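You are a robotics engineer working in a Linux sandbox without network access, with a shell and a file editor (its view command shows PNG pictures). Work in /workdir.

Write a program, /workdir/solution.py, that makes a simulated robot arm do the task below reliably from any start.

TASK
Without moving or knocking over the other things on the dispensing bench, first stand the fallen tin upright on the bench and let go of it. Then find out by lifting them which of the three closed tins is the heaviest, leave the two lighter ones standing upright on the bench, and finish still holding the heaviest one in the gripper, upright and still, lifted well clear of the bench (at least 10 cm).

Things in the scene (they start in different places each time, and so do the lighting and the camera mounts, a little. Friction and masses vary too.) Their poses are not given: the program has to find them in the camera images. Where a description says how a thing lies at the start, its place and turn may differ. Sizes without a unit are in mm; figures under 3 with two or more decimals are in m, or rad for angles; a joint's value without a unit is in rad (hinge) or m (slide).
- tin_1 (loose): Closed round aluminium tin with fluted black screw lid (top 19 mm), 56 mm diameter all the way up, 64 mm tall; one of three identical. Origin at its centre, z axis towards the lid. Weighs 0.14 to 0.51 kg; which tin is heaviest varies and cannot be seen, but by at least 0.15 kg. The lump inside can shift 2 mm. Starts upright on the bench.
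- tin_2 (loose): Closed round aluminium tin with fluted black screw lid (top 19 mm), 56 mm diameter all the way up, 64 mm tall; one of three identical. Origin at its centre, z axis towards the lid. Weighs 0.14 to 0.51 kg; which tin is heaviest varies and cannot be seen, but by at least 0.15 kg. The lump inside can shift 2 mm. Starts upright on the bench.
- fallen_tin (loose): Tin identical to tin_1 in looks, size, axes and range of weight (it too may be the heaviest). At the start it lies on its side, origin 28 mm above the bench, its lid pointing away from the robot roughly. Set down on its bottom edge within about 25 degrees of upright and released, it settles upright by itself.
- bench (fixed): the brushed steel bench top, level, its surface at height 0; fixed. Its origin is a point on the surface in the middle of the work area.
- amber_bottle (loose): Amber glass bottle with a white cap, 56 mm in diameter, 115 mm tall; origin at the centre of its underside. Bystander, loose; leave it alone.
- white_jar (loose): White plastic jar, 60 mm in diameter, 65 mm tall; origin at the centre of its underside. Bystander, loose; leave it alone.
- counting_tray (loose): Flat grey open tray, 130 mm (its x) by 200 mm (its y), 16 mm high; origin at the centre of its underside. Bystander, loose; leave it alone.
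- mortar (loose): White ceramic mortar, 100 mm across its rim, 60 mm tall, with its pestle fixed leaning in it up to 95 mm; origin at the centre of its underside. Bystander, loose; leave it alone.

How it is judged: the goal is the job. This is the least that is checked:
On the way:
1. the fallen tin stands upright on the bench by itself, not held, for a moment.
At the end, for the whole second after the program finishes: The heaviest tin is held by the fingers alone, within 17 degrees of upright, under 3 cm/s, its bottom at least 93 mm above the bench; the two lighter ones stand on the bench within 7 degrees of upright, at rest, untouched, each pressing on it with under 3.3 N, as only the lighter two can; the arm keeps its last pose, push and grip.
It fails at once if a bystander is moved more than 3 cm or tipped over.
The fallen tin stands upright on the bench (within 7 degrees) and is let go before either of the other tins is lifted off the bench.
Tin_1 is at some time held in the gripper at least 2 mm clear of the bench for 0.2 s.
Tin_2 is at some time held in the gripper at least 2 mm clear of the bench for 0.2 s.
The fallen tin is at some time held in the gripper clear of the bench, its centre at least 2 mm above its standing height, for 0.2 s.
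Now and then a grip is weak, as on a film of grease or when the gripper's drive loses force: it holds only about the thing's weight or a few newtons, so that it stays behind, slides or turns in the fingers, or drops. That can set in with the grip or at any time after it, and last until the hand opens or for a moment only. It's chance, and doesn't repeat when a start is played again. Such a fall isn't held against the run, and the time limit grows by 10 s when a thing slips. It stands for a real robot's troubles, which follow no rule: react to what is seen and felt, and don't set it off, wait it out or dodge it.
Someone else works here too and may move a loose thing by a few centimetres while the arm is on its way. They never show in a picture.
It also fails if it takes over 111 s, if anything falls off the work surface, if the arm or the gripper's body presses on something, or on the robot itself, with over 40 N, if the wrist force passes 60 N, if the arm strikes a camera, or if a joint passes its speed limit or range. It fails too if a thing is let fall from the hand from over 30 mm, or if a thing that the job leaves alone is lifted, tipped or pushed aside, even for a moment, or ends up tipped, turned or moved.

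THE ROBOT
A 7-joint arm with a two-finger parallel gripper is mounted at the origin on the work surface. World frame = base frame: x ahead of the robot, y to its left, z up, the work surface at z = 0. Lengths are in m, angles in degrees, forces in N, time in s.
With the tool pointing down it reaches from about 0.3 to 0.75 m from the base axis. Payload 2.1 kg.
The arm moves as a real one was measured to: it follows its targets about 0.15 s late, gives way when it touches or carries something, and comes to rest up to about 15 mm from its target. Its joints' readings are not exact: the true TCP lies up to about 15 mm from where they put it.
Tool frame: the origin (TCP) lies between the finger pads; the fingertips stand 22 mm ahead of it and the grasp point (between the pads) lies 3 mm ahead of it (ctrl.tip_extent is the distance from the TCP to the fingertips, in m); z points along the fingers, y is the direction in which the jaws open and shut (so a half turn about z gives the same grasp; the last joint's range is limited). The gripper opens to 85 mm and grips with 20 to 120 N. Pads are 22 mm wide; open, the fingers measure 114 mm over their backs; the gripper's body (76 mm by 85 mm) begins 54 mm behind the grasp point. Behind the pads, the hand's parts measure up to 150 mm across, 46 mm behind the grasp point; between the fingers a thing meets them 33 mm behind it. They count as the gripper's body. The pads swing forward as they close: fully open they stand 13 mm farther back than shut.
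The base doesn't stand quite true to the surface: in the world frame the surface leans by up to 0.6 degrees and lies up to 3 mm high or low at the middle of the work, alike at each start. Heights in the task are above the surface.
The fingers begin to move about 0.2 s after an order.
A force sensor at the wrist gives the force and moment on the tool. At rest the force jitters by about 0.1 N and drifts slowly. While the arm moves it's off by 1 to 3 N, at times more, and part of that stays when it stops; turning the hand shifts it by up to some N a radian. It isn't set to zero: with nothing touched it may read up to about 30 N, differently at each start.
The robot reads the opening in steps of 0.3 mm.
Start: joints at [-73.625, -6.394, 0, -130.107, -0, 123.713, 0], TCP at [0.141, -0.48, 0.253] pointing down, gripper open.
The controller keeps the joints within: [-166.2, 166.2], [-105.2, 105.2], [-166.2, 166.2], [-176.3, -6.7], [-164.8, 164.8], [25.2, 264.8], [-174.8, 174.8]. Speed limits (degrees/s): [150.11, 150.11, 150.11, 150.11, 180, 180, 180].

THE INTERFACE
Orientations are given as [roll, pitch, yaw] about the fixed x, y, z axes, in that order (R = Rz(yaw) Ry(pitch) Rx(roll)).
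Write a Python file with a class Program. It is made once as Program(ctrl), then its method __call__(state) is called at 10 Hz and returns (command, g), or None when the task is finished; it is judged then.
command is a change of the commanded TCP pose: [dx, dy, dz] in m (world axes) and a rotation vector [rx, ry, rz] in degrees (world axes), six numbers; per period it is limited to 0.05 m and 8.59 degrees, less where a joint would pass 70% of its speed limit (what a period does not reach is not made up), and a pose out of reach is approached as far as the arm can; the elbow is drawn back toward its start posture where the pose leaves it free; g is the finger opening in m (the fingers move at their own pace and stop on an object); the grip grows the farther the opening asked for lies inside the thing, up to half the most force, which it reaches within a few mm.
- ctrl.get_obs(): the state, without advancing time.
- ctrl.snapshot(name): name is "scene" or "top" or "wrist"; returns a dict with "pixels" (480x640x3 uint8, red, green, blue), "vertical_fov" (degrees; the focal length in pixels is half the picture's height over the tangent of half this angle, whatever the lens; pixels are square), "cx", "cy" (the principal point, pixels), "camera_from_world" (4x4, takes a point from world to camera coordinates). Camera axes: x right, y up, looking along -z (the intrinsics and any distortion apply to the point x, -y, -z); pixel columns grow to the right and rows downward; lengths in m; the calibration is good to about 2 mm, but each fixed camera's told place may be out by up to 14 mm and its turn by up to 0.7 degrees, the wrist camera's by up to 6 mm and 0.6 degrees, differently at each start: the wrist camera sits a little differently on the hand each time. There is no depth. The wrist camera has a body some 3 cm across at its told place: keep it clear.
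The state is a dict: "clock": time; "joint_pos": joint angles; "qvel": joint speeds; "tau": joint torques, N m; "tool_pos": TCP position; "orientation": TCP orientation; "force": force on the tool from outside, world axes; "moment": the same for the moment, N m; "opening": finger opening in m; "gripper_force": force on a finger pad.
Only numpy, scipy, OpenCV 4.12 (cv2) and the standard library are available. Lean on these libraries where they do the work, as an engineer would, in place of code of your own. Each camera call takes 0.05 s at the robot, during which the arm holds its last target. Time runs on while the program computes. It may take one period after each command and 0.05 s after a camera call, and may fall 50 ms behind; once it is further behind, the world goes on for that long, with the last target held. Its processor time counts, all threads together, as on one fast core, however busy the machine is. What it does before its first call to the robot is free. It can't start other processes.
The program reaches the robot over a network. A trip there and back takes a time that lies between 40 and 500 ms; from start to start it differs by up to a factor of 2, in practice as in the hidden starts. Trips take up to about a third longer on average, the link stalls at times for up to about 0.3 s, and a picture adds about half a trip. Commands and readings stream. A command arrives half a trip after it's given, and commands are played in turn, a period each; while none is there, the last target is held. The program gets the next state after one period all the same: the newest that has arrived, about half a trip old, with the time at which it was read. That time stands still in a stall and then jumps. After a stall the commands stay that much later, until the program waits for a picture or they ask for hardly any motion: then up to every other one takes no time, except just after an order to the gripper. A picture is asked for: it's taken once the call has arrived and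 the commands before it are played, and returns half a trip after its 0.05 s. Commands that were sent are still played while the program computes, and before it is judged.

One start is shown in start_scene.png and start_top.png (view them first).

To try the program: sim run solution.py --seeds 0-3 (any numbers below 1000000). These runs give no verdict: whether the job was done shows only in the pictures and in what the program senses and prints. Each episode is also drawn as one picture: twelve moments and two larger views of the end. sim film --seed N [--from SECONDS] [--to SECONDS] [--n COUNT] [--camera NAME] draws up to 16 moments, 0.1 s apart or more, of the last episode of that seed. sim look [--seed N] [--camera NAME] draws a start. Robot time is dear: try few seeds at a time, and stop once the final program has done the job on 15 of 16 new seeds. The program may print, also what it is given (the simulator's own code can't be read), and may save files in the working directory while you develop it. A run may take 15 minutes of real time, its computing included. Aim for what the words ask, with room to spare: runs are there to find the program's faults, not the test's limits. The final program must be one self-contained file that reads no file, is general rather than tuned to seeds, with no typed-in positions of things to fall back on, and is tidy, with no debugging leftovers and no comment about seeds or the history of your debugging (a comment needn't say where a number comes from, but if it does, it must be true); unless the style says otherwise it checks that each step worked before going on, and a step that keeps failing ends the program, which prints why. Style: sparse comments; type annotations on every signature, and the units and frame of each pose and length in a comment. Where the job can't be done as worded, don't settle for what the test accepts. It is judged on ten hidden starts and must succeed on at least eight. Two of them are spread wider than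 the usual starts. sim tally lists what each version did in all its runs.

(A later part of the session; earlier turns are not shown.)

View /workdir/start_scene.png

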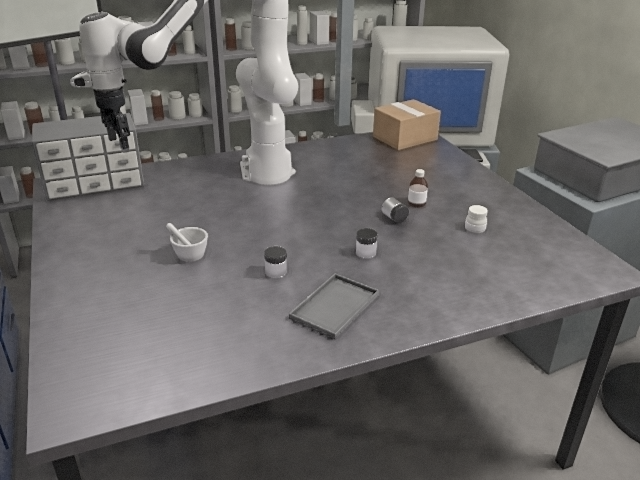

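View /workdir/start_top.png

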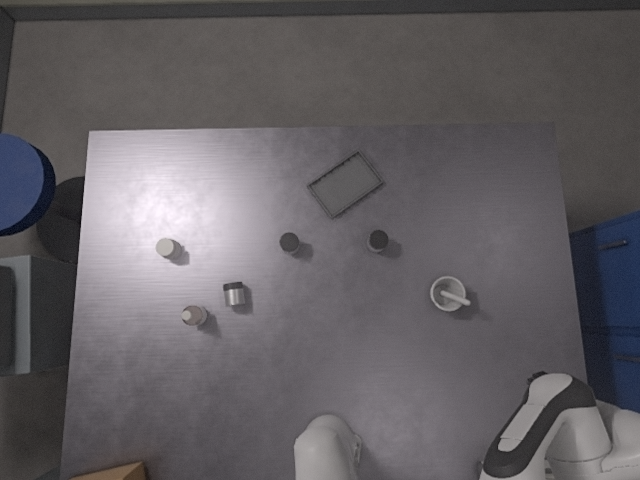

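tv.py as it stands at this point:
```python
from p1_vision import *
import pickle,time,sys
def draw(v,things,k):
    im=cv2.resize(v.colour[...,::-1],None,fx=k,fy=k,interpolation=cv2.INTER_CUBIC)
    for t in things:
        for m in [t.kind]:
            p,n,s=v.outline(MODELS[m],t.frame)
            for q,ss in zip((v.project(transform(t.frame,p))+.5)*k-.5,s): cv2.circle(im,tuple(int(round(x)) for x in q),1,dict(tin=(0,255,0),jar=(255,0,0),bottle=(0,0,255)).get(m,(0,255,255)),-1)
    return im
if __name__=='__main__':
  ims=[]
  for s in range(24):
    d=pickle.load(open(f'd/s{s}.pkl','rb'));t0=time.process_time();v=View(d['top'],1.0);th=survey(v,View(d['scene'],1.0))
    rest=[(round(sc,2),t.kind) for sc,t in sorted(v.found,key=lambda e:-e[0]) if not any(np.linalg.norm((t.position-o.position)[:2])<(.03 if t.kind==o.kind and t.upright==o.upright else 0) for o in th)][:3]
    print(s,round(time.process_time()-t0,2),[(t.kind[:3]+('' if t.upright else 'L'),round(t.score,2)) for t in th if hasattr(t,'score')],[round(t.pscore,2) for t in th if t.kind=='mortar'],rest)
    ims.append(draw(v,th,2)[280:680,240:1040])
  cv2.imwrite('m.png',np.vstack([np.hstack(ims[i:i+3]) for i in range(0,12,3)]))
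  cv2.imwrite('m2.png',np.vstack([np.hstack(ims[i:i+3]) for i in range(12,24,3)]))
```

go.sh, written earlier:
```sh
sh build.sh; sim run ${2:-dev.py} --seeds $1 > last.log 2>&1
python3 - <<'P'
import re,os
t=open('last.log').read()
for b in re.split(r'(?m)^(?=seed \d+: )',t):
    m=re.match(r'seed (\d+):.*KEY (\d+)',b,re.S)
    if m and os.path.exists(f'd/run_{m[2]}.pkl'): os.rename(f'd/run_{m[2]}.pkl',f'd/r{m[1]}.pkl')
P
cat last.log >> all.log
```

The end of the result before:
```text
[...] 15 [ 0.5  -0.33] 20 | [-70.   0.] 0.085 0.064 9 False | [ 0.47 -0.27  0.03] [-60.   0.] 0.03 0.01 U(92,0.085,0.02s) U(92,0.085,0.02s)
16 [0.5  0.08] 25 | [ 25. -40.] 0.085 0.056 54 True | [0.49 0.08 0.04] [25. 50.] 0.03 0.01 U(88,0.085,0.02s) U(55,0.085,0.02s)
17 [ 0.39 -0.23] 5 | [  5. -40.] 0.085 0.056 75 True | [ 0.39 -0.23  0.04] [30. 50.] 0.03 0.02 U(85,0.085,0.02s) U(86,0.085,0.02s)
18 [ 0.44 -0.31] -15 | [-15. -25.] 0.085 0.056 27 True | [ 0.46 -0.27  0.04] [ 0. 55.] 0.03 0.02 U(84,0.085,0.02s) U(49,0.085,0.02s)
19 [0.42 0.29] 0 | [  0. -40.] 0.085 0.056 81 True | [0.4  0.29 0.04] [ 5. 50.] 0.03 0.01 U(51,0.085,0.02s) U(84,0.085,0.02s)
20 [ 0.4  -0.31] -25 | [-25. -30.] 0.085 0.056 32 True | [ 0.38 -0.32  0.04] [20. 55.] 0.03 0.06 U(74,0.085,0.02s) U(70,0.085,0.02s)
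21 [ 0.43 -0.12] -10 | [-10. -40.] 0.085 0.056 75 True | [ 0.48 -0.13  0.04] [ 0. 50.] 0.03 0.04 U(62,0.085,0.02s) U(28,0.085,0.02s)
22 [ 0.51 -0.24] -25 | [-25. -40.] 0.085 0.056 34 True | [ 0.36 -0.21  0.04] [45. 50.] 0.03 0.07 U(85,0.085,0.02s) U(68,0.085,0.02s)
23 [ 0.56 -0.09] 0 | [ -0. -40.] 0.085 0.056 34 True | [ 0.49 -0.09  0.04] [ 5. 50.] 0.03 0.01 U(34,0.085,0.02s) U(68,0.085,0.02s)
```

```bash
cd /workdir; sh go.sh 1; cat last.log
```

```text
seed 1: ran (110.48 s, 2.79 s of it while the program computed)
  peaks (forces smoothed over 0.04 s; joint_speed as a share of its limit): {'wrist_N': 10.22, 'joint_speed': 0.67}
  printed:
      fit True 0.61 0.18 70.0 [462.6 291.9  41.8] 0.0
      fit False 0.28 0.26 53.0 [508.3 314.6  27.3] -162.5
      fit False 0.82 0.49 53.0 [448.3 294.6  39.9] 21.5
      fit False 0.64 0.3 116.0 [454.1 297.9  -7.2] 109.1
      nb bottle 0.35 0.78 [ 6.5 12.1 -3.6]
      grasp [ 22. -40.] 0.085 0.056 0.0508 True
      fit False 0.82 0.52 43.0 [451.3 293.5  32.9] 22.2
      fit False 0.93 0.38 34.0 [450.9 294.7  34.7] 22.5
      miss [ 3.6  3.7 -5.4]
      held 0.88 0.28 [ 0.8 -0.   0.4  0.4 -4.9 -0.7]
      held 0.85 0.33 [ 0.   0.  -0.1 -0.1 -0.2 -0. ]
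     13.0 s: standing the fallen tin up
      place [0.436 0.308 0.045] [20. 45.]
      held 0.96 0.33 [-0.2  0.1 -0.5 -1.   1.7 -0. ]
      touch -1.4 13 1.8 [  75.   37.  -31. -152.    9.  225.   28.]
      fit True 0.75 0.67 71.0 [448.  302.3  34.8] 0.0
      fit False 0.23 0.32 69.0 [462.2 323.6  62.8] -125.7
      fit False 0.38 0.28 69.0 [447.3 310.2  24.6] 7.1
      fit False 0.27 0.29 70.0 [453.8 298.1  31.2] 82.0
      grasp [24.  0.] 0.085 0.056 0.0888 False
      fit True 0.89 0.63 52.0 [446.6 301.9  40.8] 0.0
      fit True 0.94 0.48 41.0 [445.5 303.5  39.6] 0.0
      miss [ 1.4  0.1 -4.3]
      held 0.76 0.23 [  5.8   2.8 -15.   -0.7  -1.6   0.6]
      held 0.7 0.22 [ 0.2  0.8 -5.6 -1.5  2.9 -0.3]
      held 0.9 0.24 [  6.    4.   -2.7  11.8 -15.4   0.4]
     28.7 s: the tin slipped as it was lifted
      held 0.89 0.43 [-0.2  0.8 -0.5  1.1  0.9  0.7]
      touch -26.5 23 19.8 [  36.   21.   -2. -128.    4.  147.    7.]
      fit True 1.0 0.81 67.0 [446.7 297.7  39.1] 0.0
      fit False 0.29 0.18 81.5 [483.5 290.7  34.9] -107.5
      fit False 0.31 0.26 62.0 [445.1 303.8  20.1] 5.3
      fit False 0.24 0.28 63.0 [482.1 288.3  20. ] 156.0
      nb bottle 0.33 0.85 [ 0.3  0.9 -2. ]
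      grasp [24.  0.] 0.085 0.056 0.0949 False
      fit True 0.88 0.63 51.5 [445.3 301.4  39. ] 0.0
      fit True 0.84 0.48 42.0 [443.7 302.5  38.9] 0.0
      miss [ 0.8  3.4 -2.2]
      held 0.71 0.23 [  6.9   3.7 -18.4  -0.5  -1.    1.5]
      held 0.69 0.22 [ 0.5  0.5 -5.1 -2.   1.8 -0.1]
      held 0.6 0.26 [  8.5   4.9  11.4   7.  -17.9  -0.5]
      held 0.78 0.26 [  8.2   5.6  -8.1  10.1 -18.   -0. ]
     42.5 s: the tin slipped as it was lifted
      held 0.78 0.25 [-0.8 -0.4  2.2  0.2  0.4  0.8]
      touch -32.2 19 21.0 [  34.   21.   -0. -128.    2.  148.    8.]
      fit True 1.0 0.82 69.0 [448.8 299.2  38.8] 0.0
      fit False 0.19 0.21 65.0 [478.2 320.9  40.4] -141.7
      fit False 0.31 0.28 63.0 [445.9 302.8  27.8] 5.5
      fit False 0.27 0.28 66.0 [480.3 288.3  25.3] 152.8
      nb bottle 0.31 0.89 [ 0.2 -0.2 -1.7]
      grasp [24.  0.] 0.085 0.056 0.0925 False
      fit True 0.8 0.62 53.5 [446.2 302.5  39.8] 0.0
      fit True 0.88 0.48 43.0 [445.6 304.3  38.8] 0.0
      miss [ 0.5  3.7 -3.1]
      held 0.69 0.21 [  8.5   3.8 -18.9  -1.4  -2.1  -0.2]
      held 0.56 0.24 [  6.5   5.6 -25.8  -2.3   6.4   0.2]
      held 0.97 0.26 [  6.9   3.4   1.7  12.5 -18.3  -0.1]
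      held 1.0 0.43 [ 0.1  0.1  0.1  0.6 -0.1 -0.3]
     55.9 s: the tin slipped as it was lifted
      held 0.97 0.46 [-0.2  0.4 -0.1  0.8  0.5  0.5]
      touch -6.4 17 22.7 [  34.   21.    0. -130.    1.  151.   10.]
      fit True 1.0 0.8 68.5 [451.  301.   38.9] 0.0
      fit False 0.21 0.25 66.0 [480.5 316.3  49.6] -149.4
      fit False 0.23 0.25 64.0 [448.  306.   27.8] -6.2
      fit False 0.34 0.24 67.0 [458.8 299.1  21.7] 80.5
      nb bottle 0.33 0.85 [ 0.1  1.1 -2.1]
      grasp [24.  0.] 0.085 0.056 0.0908 False
      fit True 0.86 0.63 53.0 [448.8 303.   40.4] 0.0
      fit True 0.8 0.43 43.0 [447.7 304.6  38.3] 0.0
      miss [-1.   5.9 -4.3]
      held 0.6 0.24 [  7.5   3.6 -18.9  -1.3   0.4   0.1]
      held 0.71 0.25 [  4.8   4.3 -21.9  -3.1   7.4   0.3]
      held 0.59 0.2 [-1.3 -1.5  1.9 -1.7  1.3  0.1]
      held 0.5 0.26 [  9.3   5.   15.1   9.2 -17.5  -0.2]
      held 0.51 0.27 [  8.2   4.4  15.8  10.6 -18.8  -0.3]
     69.0 s: the tin slipped as it was lifted
      held 0.69 0.21 [-0.4  0.   0.8  0.1  0.   0.2]
      held 0.57 0.23 [ 12.2   5.8  13.1   9.1 -20.3  -0.1]
      held 0.64 0.26 [ 13.6   7.   13.6  12.7 -29.3  -0.5]
      touch -23.3 20 9.8 [  34.   21.   -0. -129.    0.  151.   10.]
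      fit True 0.95 0.79 67.0 [452.9 302.   38. ] 0.0
      fit False 0.12 0.26 65.0 [484.2 319.2  46. ] -149.1
      fit False 0.34 0.23 62.0 [450.3 308.9  25.1] 6.6
      fit False 0.24 0.28 66.0 [458.6 301.6  15.7] 68.0
      grasp [24.  0.] 0.085 0.056 0.0888 False
      fit True 0.78 0.62 52.5 [450.1 304.9  38.2] 0.0
      fit True 0.88 0.46 43.5 [449.  306.   38.6] 0.0
      miss [-0.2  5.8 -2. ]
      held 0.67 0.23 [  8.3   4.  -19.2  -1.2  -1.8  -0.1]
      held 0.48 0.26 [  6.6   4.4 -21.6  -2.5   3.3   0.2]
      held 1.0 0.29 [  7.    3.7   1.8  12.7 -18.4   0.3]
      held 1.0 0.46 [ 0.  -0.1 -0.  -0.4 -0.2 -0.1]
     82.6 s: the tin slipped as it was lifted
      held 1.0 0.46 [ 0.1 -0.  -0.2 -0.2 -0.2  0.1]
      touch -6.3 17 22.4 [  34.   21.   -0. -129.    0.  150.   10.]
      fit True 0.95 0.8 67.0 [453.7 303.8  38.7] 0.0
      fit False 0.15 0.23 65.0 [487.1 319.   44.6] -152.0
      fit False 0.35 0.27 63.0 [452.9 306.4  21.4] 2.6
      fit False 0.34 0.26 67.0 [461.4 302.5  18. ] 78.4
      nb bottle 0.32 0.79 [ 0.2 -0.2 -2.1]
      grasp [24.  0.] 0.085 0.056 0.0871 False
      fit True 0.89 0.65 54.0 [452.6 306.7  37.8] 0.0
      fit True 0.9 0.42 41.0 [450.7 307.6  38.6] 0.0
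      miss [-0.4  5.5 -1.5]
      held 0.67 0.23 [  7.8   3.6 -18.6  -1.5  -1.3  -0.4]
      held 1.0 0.26 [  6.9   3.7   1.5  12.8 -17.8  -0.6]
      held 1.0 0.47 [-0.1 -0.   0.   0.1  0.1 -0.2]
     95.9 s: the tin slipped as it was lifted
      held 1.0 0.47 [-0.2  0.6 -0.4  0.7  0.5  0.4]
      touch -6.8 17 22.1 [  34.   21.   -0. -128.    0.  150.   10.]
      fit True 1.0 0.81 68.0 [455.7 305.4  38.7] 0.0
      fit False 0.22 0.22 62.5 [493.8 325.8  28.1] -146.4
      fit False 0.25 0.27 63.0 [455.5 307.9  18.1] 7.9
      fit False 0.36 0.26 67.0 [463.9 304.   17.3] 77.5
      nb bottle 0.35 0.89 [ 0.4  0.5 -3.3]
      grasp [24.  0.] 0.085 0.056 0.0854 False
      fit True 0.86 0.67 54.5 [454.5 308.2  38.4] 0.0
      fit True 0.92 0.42 45.0 [452.5 309.3  38.6] 0.0
      miss [-0.8  6.  -1.9]
      held 0.7 0.24 [  7.7   3.3 -17.2  -1.3  -2.   -0.9]
      held 1.0 0.26 [  6.8   3.3   1.9  12.4 -18.1  -1. ]
    KEY 206155
      held 1.0 0.46 [-0.1  0.2 -0.1  0.3  0.2  0.1]
    109.0 s: the tin slipped as it was lifted
    Giving up: too many setbacks, the last being that the tin slipped as it was lifted.
    KEY 206155
seed 1 drawn, picture: /workdir/pics/film_50_1.png
1 run
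```

```bash
cd /workdir; cat > sh.py <<'E'
from full import *
from tv import draw
import pickle,sys
log,pics=pickle.load(open(f'd/r{sys.argv[1]}.pkl','rb'))
a,b=float(sys.argv[2]),float(sys.argv[3]);ims=[]
W=[p for p in pics if p[0]=='wrist']
T0=pose(Rotation.from_euler('xyz',log[0][0]['orientation'],degrees=True).as_matrix(),log[0][0]['tool_pos']);tic=W[0][1]['camera_from_world']@T0
for k,(n,p,o,th,held,m) in enumerate(W):
    if not a<=o['clock']<=b: continue
    nx=W[min(k+1,len(W)-1)];v=View(p,3.,m);tool=np.linalg.inv(p['camera_from_world'])@tic
    for part in hand_parts(round(float(np.clip(o['opening'],0,OPEN)),3)): v.hide(transform(tool,part))
    T=[Thing(*t) for t in nx[3]] if held is None else [Thing('tin',tool@(nx[4] if nx[4] is not None else held))]
    im=draw(v,[t for t in T if np.abs(v.project(t.position)).max()<900],1)
    cv2.drawContours(im,cv2.findContours(v.hidden,cv2.RETR_LIST,cv2.CHAIN_APPROX_NONE)[0],-1,(255,0,255),1)
    cv2.putText(im,f"{o['clock']:.1f}",(10,30),0,1,(0,0,255),2);ims.append(im)
ims=ims[:12]
while len(ims)%3: ims.append(ims[0]*0)
cv2.imwrite('m.png',np.vstack([np.hstack(ims[i:i+3]) for i in range(0,len(ims),3)]))
E
cat > lg.py <<'E'
import pickle,sys,numpy as np
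np.set_printoptions(suppress=True,linewidth=170)
log,pics=pickle.load(open(f'd/r{sys.argv[1]}.pkl','rb'))
for s,st,g in log[::int(sys.argv[4]) if len(sys.argv)>4 else 1]:
    if float(sys.argv[2])<=s['clock']<=float(sys.argv[3]): print(f"{s['clock']:.2f}",(s['tool_pos']*1000).round(1),(st[:3]*1000).round(1),s['orientation'].round(1),s['force'].round(1),g,round(s['opening']*1000,1),round(s['gripper_force']))
E
python3 sh.py 1 1 33; python3 lg.py 1 5 33 2
```

View /workdir/m.png

```text
5.52 [451.5 327.3 169.9] [455.5 330.1 170. ] [179.8   0.7  20.4] [ 0.9 -2.6 -1.8] 0.085 85.1 0
5.72 [451.9 327.  169.9] [455.5 329.4 168.6] [179.8   0.7  20.3] [ 0.6 -2.5 -2.2] 0.085 85.1 0
5.92 [454.7 327.5 170.9] [455.4 324.8 158.6] [179.6   0.5  20.3] [ 0.5 -2.2 -2.4] 0.085 85.1 0
6.12 [458.2 328.6 169.6] [455.1 317.4 142.5] [179.5   0.4  20.2] [ 0.6 -2.2 -1.8] 0.085 85.1 0
6.33 [459.5 323.8 160.8] [454.6 309.2 124.3] [179.3   3.5  19.7] [ 0.  -2.6 -2.5] 0.085 85.1 0
6.52 [459.8 314.9 147.3] [454.1 301.9 108.2] [179.   10.8  19.7] [ 0.8 -2.9 -1.8] 0.085 85.1 0
6.72 [460.  306.4 126.4] [453.8 297.4  98.2] [179.   20.7  19.9] [ 1.  -3.5 -1.7] 0.085 85.1 0
6.92 [459.7 299.9 106.2] [453.7 296.7  96.8] [179.   29.8  20.2] [ 0.5 -1.9 -3.1] 0.085 85.1 0
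7.12 [459.6 296.9  92.3] [453.7 296.7  96.8] [179.1  36.2  20.4] [ 1.2 -1.7 -3. ] 0.085 85.1 0
7.67 [461.1 299.9  92.1] [455.2 296.2  93.3] [179.2  38.6  20.7] [ 1.2 -2.6 -3.2] 0.085 85.1 0
7.86 [461.1 299.6  92.1] [456.7 295.7  89.8] [179.2  38.6  20.7] [ 1.3 -2.4 -3. ] 0.085 85.1 0
8.07 [460.9 299.   91.5] [456.7 295.7  86.1] [179.3  38.8  20.7] [ 1.1 -2.1 -3.1] 0.085 85.1 0
8.27 [460.6 298.5  90.9] [456.7 295.7  76.8] [179.3  38.9  20.7] [ 1.1 -2.3 -3.2] 0.085 85.1 0
8.47 [459.7 297.7  89.6] [456.7 295.7  64.8] [179.2  39.1  20.7] [ 1.4 -2.3 -3.1] 0.085 85.1 0
8.67 [456.8 295.5  84.2] [456.7 295.7  52.8] [178.9  39.7  20.7] [ 0.9 -2.2 -3. ] 0.085 85.1 0
8.87 [453.8 293.5  73.1] [456.7 295.7  43.5] [178.8  40.5  20.7] [ 0.9 -2.8 -2.9] 0.085 85.1 0
9.06 [453.2 293.3  60.9] [456.7 295.7  39.8] [178.8  40.6  20.7] [ 1.9 -2.7 -3.5] 0.085 85.1 0
9.27 [452.8 293.1  51.1] [456.7 295.7  39.8] [178.8  40.6  20.7] [ 1.2 -2.1 -3.5] 0.085 85.1 0
9.47 [452.7 293.1  47.2] [456.6 296.   40.3] [178.9  40.6  20.7] [ 1.3 -2.4 -3.3] 0.085 85.1 0
9.96 [452.6 293.2  46.8] [456.3 296.9  41.6] [178.9  40.6  20.7] [ 1.2 -2.4 -2.8] 0.085 85.1 0
10.15 [452.9 293.4  46.6] [456.3 296.9  41.6] [178.9  40.5  20.7] [ 1.3 -2.6 -2.5] 0.085 85.1 0
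10.36 [454.1 295.3  43.8] [456.3 296.9  41.6] [178.9  40.4  20.7] [ 1.6 -2.5 -2.9] 0.085 85.1 0
10.56 [455.1 296.2  41.6] [456.3 296.9  41.6] [178.9  40.3  20.7] [ 1.3 -2.4 -3.3] 0.085 85.1 0
10.76 [455.7 296.4  41.8] [456.3 296.9  41.6] [178.9  40.3  20.7] [ 1.2 -2.4 -3.2] 0.085 85.1 0
10.94 [455.7 296.5  41.8] [456.3 296.9  41.6] [178.9  40.3  20.7] [ 1.4 -2.4 -2.9] 0.036 85.1 0
11.16 [455.7 296.5  41.7] [456.3 296.9  41.6] [178.9  40.3  20.7] [ 1.5 -2.4 -3.3] 0.036 85.1 0
11.36 [455.8 296.5  41.7] [456.3 296.9  41.6] [178.9  40.3  20.7] [ 1.4 -2.5 -3.1] 0.036 82.7 0
11.56 [455.8 296.7  41.7] [456.3 296.9  41.6] [179.   40.2  20.7] [ 8.2 -0.9 20.3] 0.036 54.9 44
12.06 [456.8 297.2  42. ] [456.3 296.9  50.4] [179.   40.1  20.7] [ 1.2 -2.7 -0.6] 0.036 54.6 64
12.27 [456.8 297.3  42.1] [456.3 296.9  64. ] [179.   40.1  20.7] [ 0.7 -3.  -1.4] 0.036 54.6 64
12.47 [457.9 297.9  42.7] [456.3 296.9  66.6] [179.   39.9  20.7] [ 0.7 -2.5 -7.8] 0.036 54.6 64
12.67 [462.6 300.9  48.6] [456.3 296.9  68.3] [179.2  39.1  20.8] [ 1.6 -2.3 -7.2] 0.036 54.6 64
13.16 [464.8 302.   54.5] [456.3 296.9  73.2] [179.2  38.5  20.8] [ 1.3 -2.5 -7.7] 0.036 54.6 64
13.35 [464.6 301.9  54.6] [455.8 297.2  73.2] [179.2  38.6  20.8] [ 1.5 -2.3 -8. ] 0.036 54.6 64
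13.56 [464.7 302.1  57.9] [454.3 297.9  73.2] [179.2  38.6  20.8] [ 1.1 -2.6 -7.6] 0.036 54.6 64
13.76 [464.6 302.9  62.1] [452.3 299.1  73.2] [179.2  38.2  20.9] [ 1.6 -2.6 -7.7] 0.036 54.6 64
13.96 [465.5 307.3  61. ] [449.7 300.5  73.2] [179.5  33.8  21.2] [ 1.4 -1.6 -7.6] 0.036 54.6 64
14.16 [463.9 310.7  61.4] [446.9 302.   73.2] [180.   26.6  21.5] [ 2.  -1.9 -6.5] 0.036 54.6 64
14.36 [460.1 312.8  60.7] [444.  303.6  73.2] [-179.3   16.8   21.9] [ 1.1 -2.3 -6.6] 0.036 54.6 64
14.56 [454.4 311.6  59. ] [441.3 305.   73.2] [-179.4    5.4   21.8] [ 0.9 -1.5 -7.1] 0.036 54.6 64
14.76 [449.8 307.9  59.2] [438.9 306.2  73.2] [179.5  -7.   21.6] [ 1.1 -1.7 -6.2] 0.036 54.6 64
14.95 [445.4 301.6  57.9] [437.1 307.1  73.2] [178.5 -17.3  21.5] [-0.2 -3.3 -7.3] 0.036 54.6 64
15.16 [437.3 297.6  58. ] [436.1 307.6  73.2] [178.6 -23.7  20.6] [ 0.8 -2.7 -6. ] 0.036 54.6 64
15.36 [429.4 301.3  55.5] [436.  307.7  73.2] [179.1 -29.9  20.5] [ 0.2 -3.8 -6.3] 0.036 54.6 64
15.53 [429.9 307.5  54.4] [436.  307.7  73.2] [179.6 -34.7  19.5] [-0.7 -2.2 -6.4] 0.036 54.6 64
16.05 [438.2 305.2  54.7] [436.  307.7  67.3] [177.9 -37.9  20.2] [-0.3 -2.8 -6.4] 0.036 54.6 64
16.26 [439.  305.   55.1] [436.  307.7  58.2] [177.9 -38.   20.1] [ 0.2 -2.8 -6.1] 0.036 54.6 64
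16.46 [436.5 308.1  57.4] [436.  307.7  55.2] [179.2 -39.7  19.8] [ 0.4 -2.5 -6.5] 0.036 54.6 64
16.66 [430.7 309.2  58.3] [436.  307.7  52.8] [-179.1  -42.7   19.5] [-0.7 -3.3 -6. ] 0.036 54.6 64
16.85 [429.7 307.5  54.2] [436.  307.7  50.4] [-179.2  -44.    19.7] [ 0.  -2.9 -6.6] 0.036 54.6 64
17.06 [430.5 306.9  51.4] [436.  307.7  48. ] [-179.3  -44.2   19.8] [-0.2 -3.  -6. ] 0.036 54.6 64
17.26 [431.2 307.4  48.6] [436.  307.7  45.6] [-179.3  -44.3   19.9] [-0.3 -3.2 -6.2] 0.036 54.6 64
17.46 [431.2 307.5  45.7] [436.  307.7  43.2] [-179.3  -44.3   19.9] [ 0.1 -3.  -5.9] 0.036 54.6 64
17.66 [432.2 308.   45.1] [436.  307.7  40.8] [-179.1  -44.7   19.9] [-0.8 -3.2 -3.8] 0.036 54.6 64
17.86 [433.2 308.6  44.8] [436.  307.7  43.8] [-178.9  -45.1   19.8] [-0.6 -3.2 -1.6] 0.085 54.6 64
18.06 [433.9 309.   44.6] [436.  307.7  43.8] [-178.8  -45.5   19.7] [-1.1 -3.3 -1.2] 0.085 54.6 64
18.25 [434.2 309.3  44.6] [436.  307.7  43.8] [-178.9  -45.5   19.8] [ 0.  -3.2 -2.6] 0.085 57.0 0
18.46 [435.6 310.3  46.5] [436.  307.7  47.9] [-178.7  -45.7   19.8] [-0.4 -3.2 -1.2] 0.085 84.4 0
18.66 [435.4 310.3  46.8] [436.  307.7  72.5] [-178.7  -45.7   19.7] [-0.1 -3.1 -1.5] 0.085 85.1 0
18.86 [436.4 310.6  49.3] [436.  307.7 102.2] [-178.7  -45.9   19.8] [-0.5 -3.  -1.8] 0.085 85.1 0
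19.06 [444.  316.   72.3] [436.  307.7 116.7] [-178.5  -48.    19.8] [-0.8 -3.1 -2.5] 0.085 85.1 0
19.26 [449.  317.2 105.8] [437.9 308.7 121.1] [-178.4  -49.1   19.6] [ 0.7 -3.8 -1.7] 0.085 85.1 0
19.46 [444.9 316.8 126.8] [442.7 311.3 132.2] [-178.   -48.3   19.4] [-0.  -3.3 -0.6] 0.085 85.1 0
19.66 [443.5 312.2 126.5] [449.  314.7 146.7] [-178.9  -45.2   20. ] [-2.2 -3.5 -2. ] 0.085 85.1 0
19.86 [458.4 305.4 137.6] [455.2 318.1 161.1] [178.6 -38.6  20.9] [ 1.1 -3.3 -1.5] 0.085 85.1 0
20.06 [451.2 307.6 140.6] [460.  320.6 172.2] [-179.5  -30.2   21.4] [-1.9 -3.  -1.3] 0.085 85.1 0
20.26 [450.2 314.7 147.1] [462.  321.6 176.7] [-178.6  -21.3   23.4] [ 1.  -2.2 -1.8] 0.085 85.1 0
20.45 [459.  321.6 164.2] [462.  321.6 176.7] [-178.9  -13.9   24.9] [ 1.9 -1.6 -2.3] 0.085 85.1 0
20.65 [462.1 318.3 168.1] [462.  321.6 176.7] [-179.7   -9.4   25.4] [ 1.  -2.4 -1.6] 0.085 85.1 0
21.29 [463.7 315.3 162.8] [462.  321.6 176.7] [178.8  -8.1  25.5] [ 0.9 -2.3 -1.9] 0.085 85.1 0
21.49 [463.3 316.8 162.3] [462.  321.6 176.7] [178.7  -7.6  25.6] [ 0.1 -3.  -2.6] 0.085 85.1 0
21.69 [462.3 321.9 168.4] [459.8 318.6 163.7] [179.7  -3.9  25.5] [ 0.9 -2.2 -1.5] 0.085 85.1 0
21.88 [463.8 324.6 176.3] [455.1 311.9 135.3] [-179.4   -0.8   25.4] [ 1.2 -2.4 -1.1] 0.085 85.1 0
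22.08 [460.  322.  166.3] [450.3 305.3 106.8] [-179.3    0.6   25.2] [ 1.7 -2.  -1.4] 0.085 85.1 0
22.29 [449.9 311.8 140.4] [448.  302.3  93.8] [-179.4    2.4   24.8] [ 1.5 -2.2 -1.5] 0.085 85.1 0
22.49 [445.  302.8 111.3] [448.  302.3  93.8] [179.7   2.5  24.4] [ 0.5 -3.4 -1.6] 0.085 85.1 0
22.69 [443.7 300.2  94.7] [448.  302.2  92.8] [179.5   2.4  24.3] [ 1.2 -3.1 -2.3] 0.085 85.1 0
23.19 [445.1 302.9  91.8] [447.8 302.2  85.8] [-179.4    2.1   24. ] [ 1.2 -2.5 -2. ] 0.085 85.1 0
23.39 [444.6 303.5  91.2] [447.4 302.1  74.8] [-179.4    2.1   24.1] [ 0.8 -2.6 -1.8] 0.085 85.1 0
23.59 [444.2 304.   87.6] [447. 302.  63.] [-179.2    2.2   24.1] [ 0.9 -2.4 -1.6] 0.085 85.1 0
23.78 [443.4 304.   81.3] [446.7 302.   53.7] [-178.8    2.2   24. ] [ 1.2 -2.8 -1.5] 0.085 85.1 0
23.99 [443.2 303.8  68.9] [446.6 301.9  49.8] [-178.9    2.2   24. ] [ 1.5 -1.4 -1.9] 0.085 85.1 0
24.19 [443.3 303.6  58.3] [446.6 301.9  49.8] [-179.     2.2   24.1] [ 1.  -2.7 -1.6] 0.085 85.1 0
24.39 [443.6 303.5  54. ] [446.3 302.3  49.5] [-179.     2.1   24.1] [ 0.6 -2.5 -2.1] 0.085 85.1 0
24.88 [444.4 303.2  51.7] [445.5 303.5  48.6] [-179.     2.1   24. ] [ 1.  -2.6 -1.9] 0.085 85.1 0
25.08 [444.3 303.7  51.2] [445.5 303.5  48.6] [-179.     2.1   24.1] [ 1.2 -2.2 -1.7] 0.085 85.1 0
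25.28 [444.7 303.3  50.2] [445.5 303.5  48.6] [-178.9    2.1   24. ] [ 1.2 -2.4 -1.8] 0.085 85.1 0
25.48 [444.9 303.1  49.3] [445.5 303.5  48.6] [-179.     2.1   24. ] [ 0.9 -2.6 -2.1] 0.085 85.1 0
25.67 [444.9 303.3  48.6] [445.5 303.5  48.6] [-179.     2.1   24.1] [ 1.2 -2.5 -2. ] 0.085 85.1 0
25.88 [445.1 303.2  48. ] [445.5 303.5  48.6] [-179.     2.1   24. ] [ 1.1 -2.4 -2. ] 0.036 85.1 0
26.08 [445.3 303.4  47.6] [445.5 303.5  48.6] [-179.     2.1   24. ] [ 1.2 -2.5 -1.9] 0.036 85.1 0
26.28 [445.5 303.5  47.3] [445.5 303.5  48.6] [-179.     2.1   24. ] [ 1.  -2.5 -2.1] 0.036 68.1 0
26.48 [446.1 304.1  48.2] [445.5 303.5  50.2] [-179.    2.   24.] [ 1.  -2.2 -6.8] 0.036 55.6 64
26.98 [446.  304.1  47.8] [445.5 303.5  59.6] [-179.     2.1   24. ] [ 0.1 -2.8  0.4] 0.036 55.6 65
27.18 [446.1 304.1  47.9] [445.5 303.5  68.9] [-179.1    2.1   24. ] [ 0.5 -2.6 -3.4] 0.036 55.6 65
27.38 [446.9 304.2  49.2] [445.5 303.5  70.6] [-179.2    1.9   24.1] [ 0.7 -2.3 -7.2] 0.036 55.6 64
27.58 [451.  306.7  58.6] [445.5 303.5  70.6] [-179.1    1.    24.1] [ 0.8 -2.1 -6.5] 0.036 55.6 64
27.78 [452.8 308.1  63.4] [445.5 303.5  70.6] [-179.     0.5   24.1] [ 0.9 -2.3 -6.5] 0.036 55.6 64
27.98 [452.5 308.   63. ] [445.5 303.5  70.6] [-179.     0.6   24.1] [ 0.9 -2.5 -7. ] 0.036 55.6 64
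28.17 [452.3 307.9  62.9] [445.5 303.5  70.6] [-178.9    0.6   24.1] [ 1.  -2.4 -6.9] 0.036 55.6 64
28.35 [452.2 307.9  62.7] [445.5 303.5  70.6] [-178.9    0.6   24.1] [ 1.2 -2.5 -6.9] 0.036 55.6 64
28.96 [452.1 307.8  62.5] [445.5 303.5  70.6] [-178.9    0.7   24.1] [ 1.2 -2.5 -6.8] 0.036 55.6 64
29.15 [452.  307.9  62.5] [445.5 303.5  69.4] [-178.9    0.7   24.1] [ 1.2 -2.4 -7. ] 0.036 55.6 64
29.66 [452.  307.8  62.3] [445.5 303.5  67. ] [-178.9    0.7   24.1] [ 1.2 -2.4 -6.8] 0.036 55.6 64
29.86 [451.9 307.9  62.3] [445.5 303.5  64.6] [-178.9    0.7   24.1] [ 1.2 -2.4 -6.7] 0.036 55.6 64
30.06 [451.  307.4  61.6] [445.5 303.5  62.2] [-178.9    0.8   24.1] [ 1.  -2.5 -6.5] 0.036 55.6 64
30.25 [449.8 306.5  60.5] [445.5 303.5  59.8] [-178.9    1.    24.1] [ 0.9 -2.2 -6.6] 0.036 55.6 64
30.46 [448.7 305.9  59.2] [445.5 303.5  57.4] [-178.9    1.2   24.1] [ 1.3 -2.4 -6.9] 0.036 55.6 64
30.65 [447.7 305.2  57. ] [445.5 303.5  55. ] [-178.9    1.4   24.1] [ 1.  -2.2 -6.4] 0.036 55.6 64
30.86 [446.7 304.5  54.5] [445.5 303.5  52.6] [-178.9    1.7   24.1] [ 1.  -2.6 -6.5] 0.036 55.6 64
31.04 [445.8 304.   52.5] [445.5 303.5  50.2] [-179.     1.9   24.1] [ 0.9 -2.6 -6.8] 0.036 55.6 64
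31.26 [444.8 303.3  50.2] [445.5 303.5  47.8] [-179.     2.2   24.1] [ 1.  -2.4 -6.5] 0.036 55.6 64
31.45 [443.9 302.6  48.1] [445.5 303.5  45.4] [-179.     2.4   24.1] [ 0.7 -2.6 -6.4] 0.036 55.6 64
31.65 [443.9 302.6  47.8] [445.5 303.5  43. ] [-179.     2.4   24. ] [ 0.3 -2.7 -3.7] 0.036 55.6 64
31.86 [443.9 302.6  47.7] [445.5 303.5  46. ] [-179.     2.4   24. ] [-0.4 -3.1 -1.3] 0.085 55.6 64
32.06 [444.  302.7  47.7] [445.5 303.5  46. ] [-179.     2.4   24. ] [-0.4 -3.2  0.1] 0.085 55.6 65
32.24 [444.  302.7  47.7] [445.5 303.5  46. ] [-179.     2.4   24. ] [ 0.8 -2.5 -4.8] 0.085 55.9 31
32.46 [444.8 303.2  47.6] [445.5 303.5  49.9] [-179.     2.2   24. ] [ 0.7 -2.3 -1.8] 0.085 84.4 0
32.65 [444.8 303.2  47.6] [445.5 303.5  74.1] [-179.     2.1   24. ] [ 0.8 -2.5 -1.9] 0.085 85.1 0
32.85 [445.4 303.6  48.1] [445.5 303.5 103.4] [-179.     2.1   24.1] [ 0.6 -2.8 -2.2] 0.085 85.1 0
```

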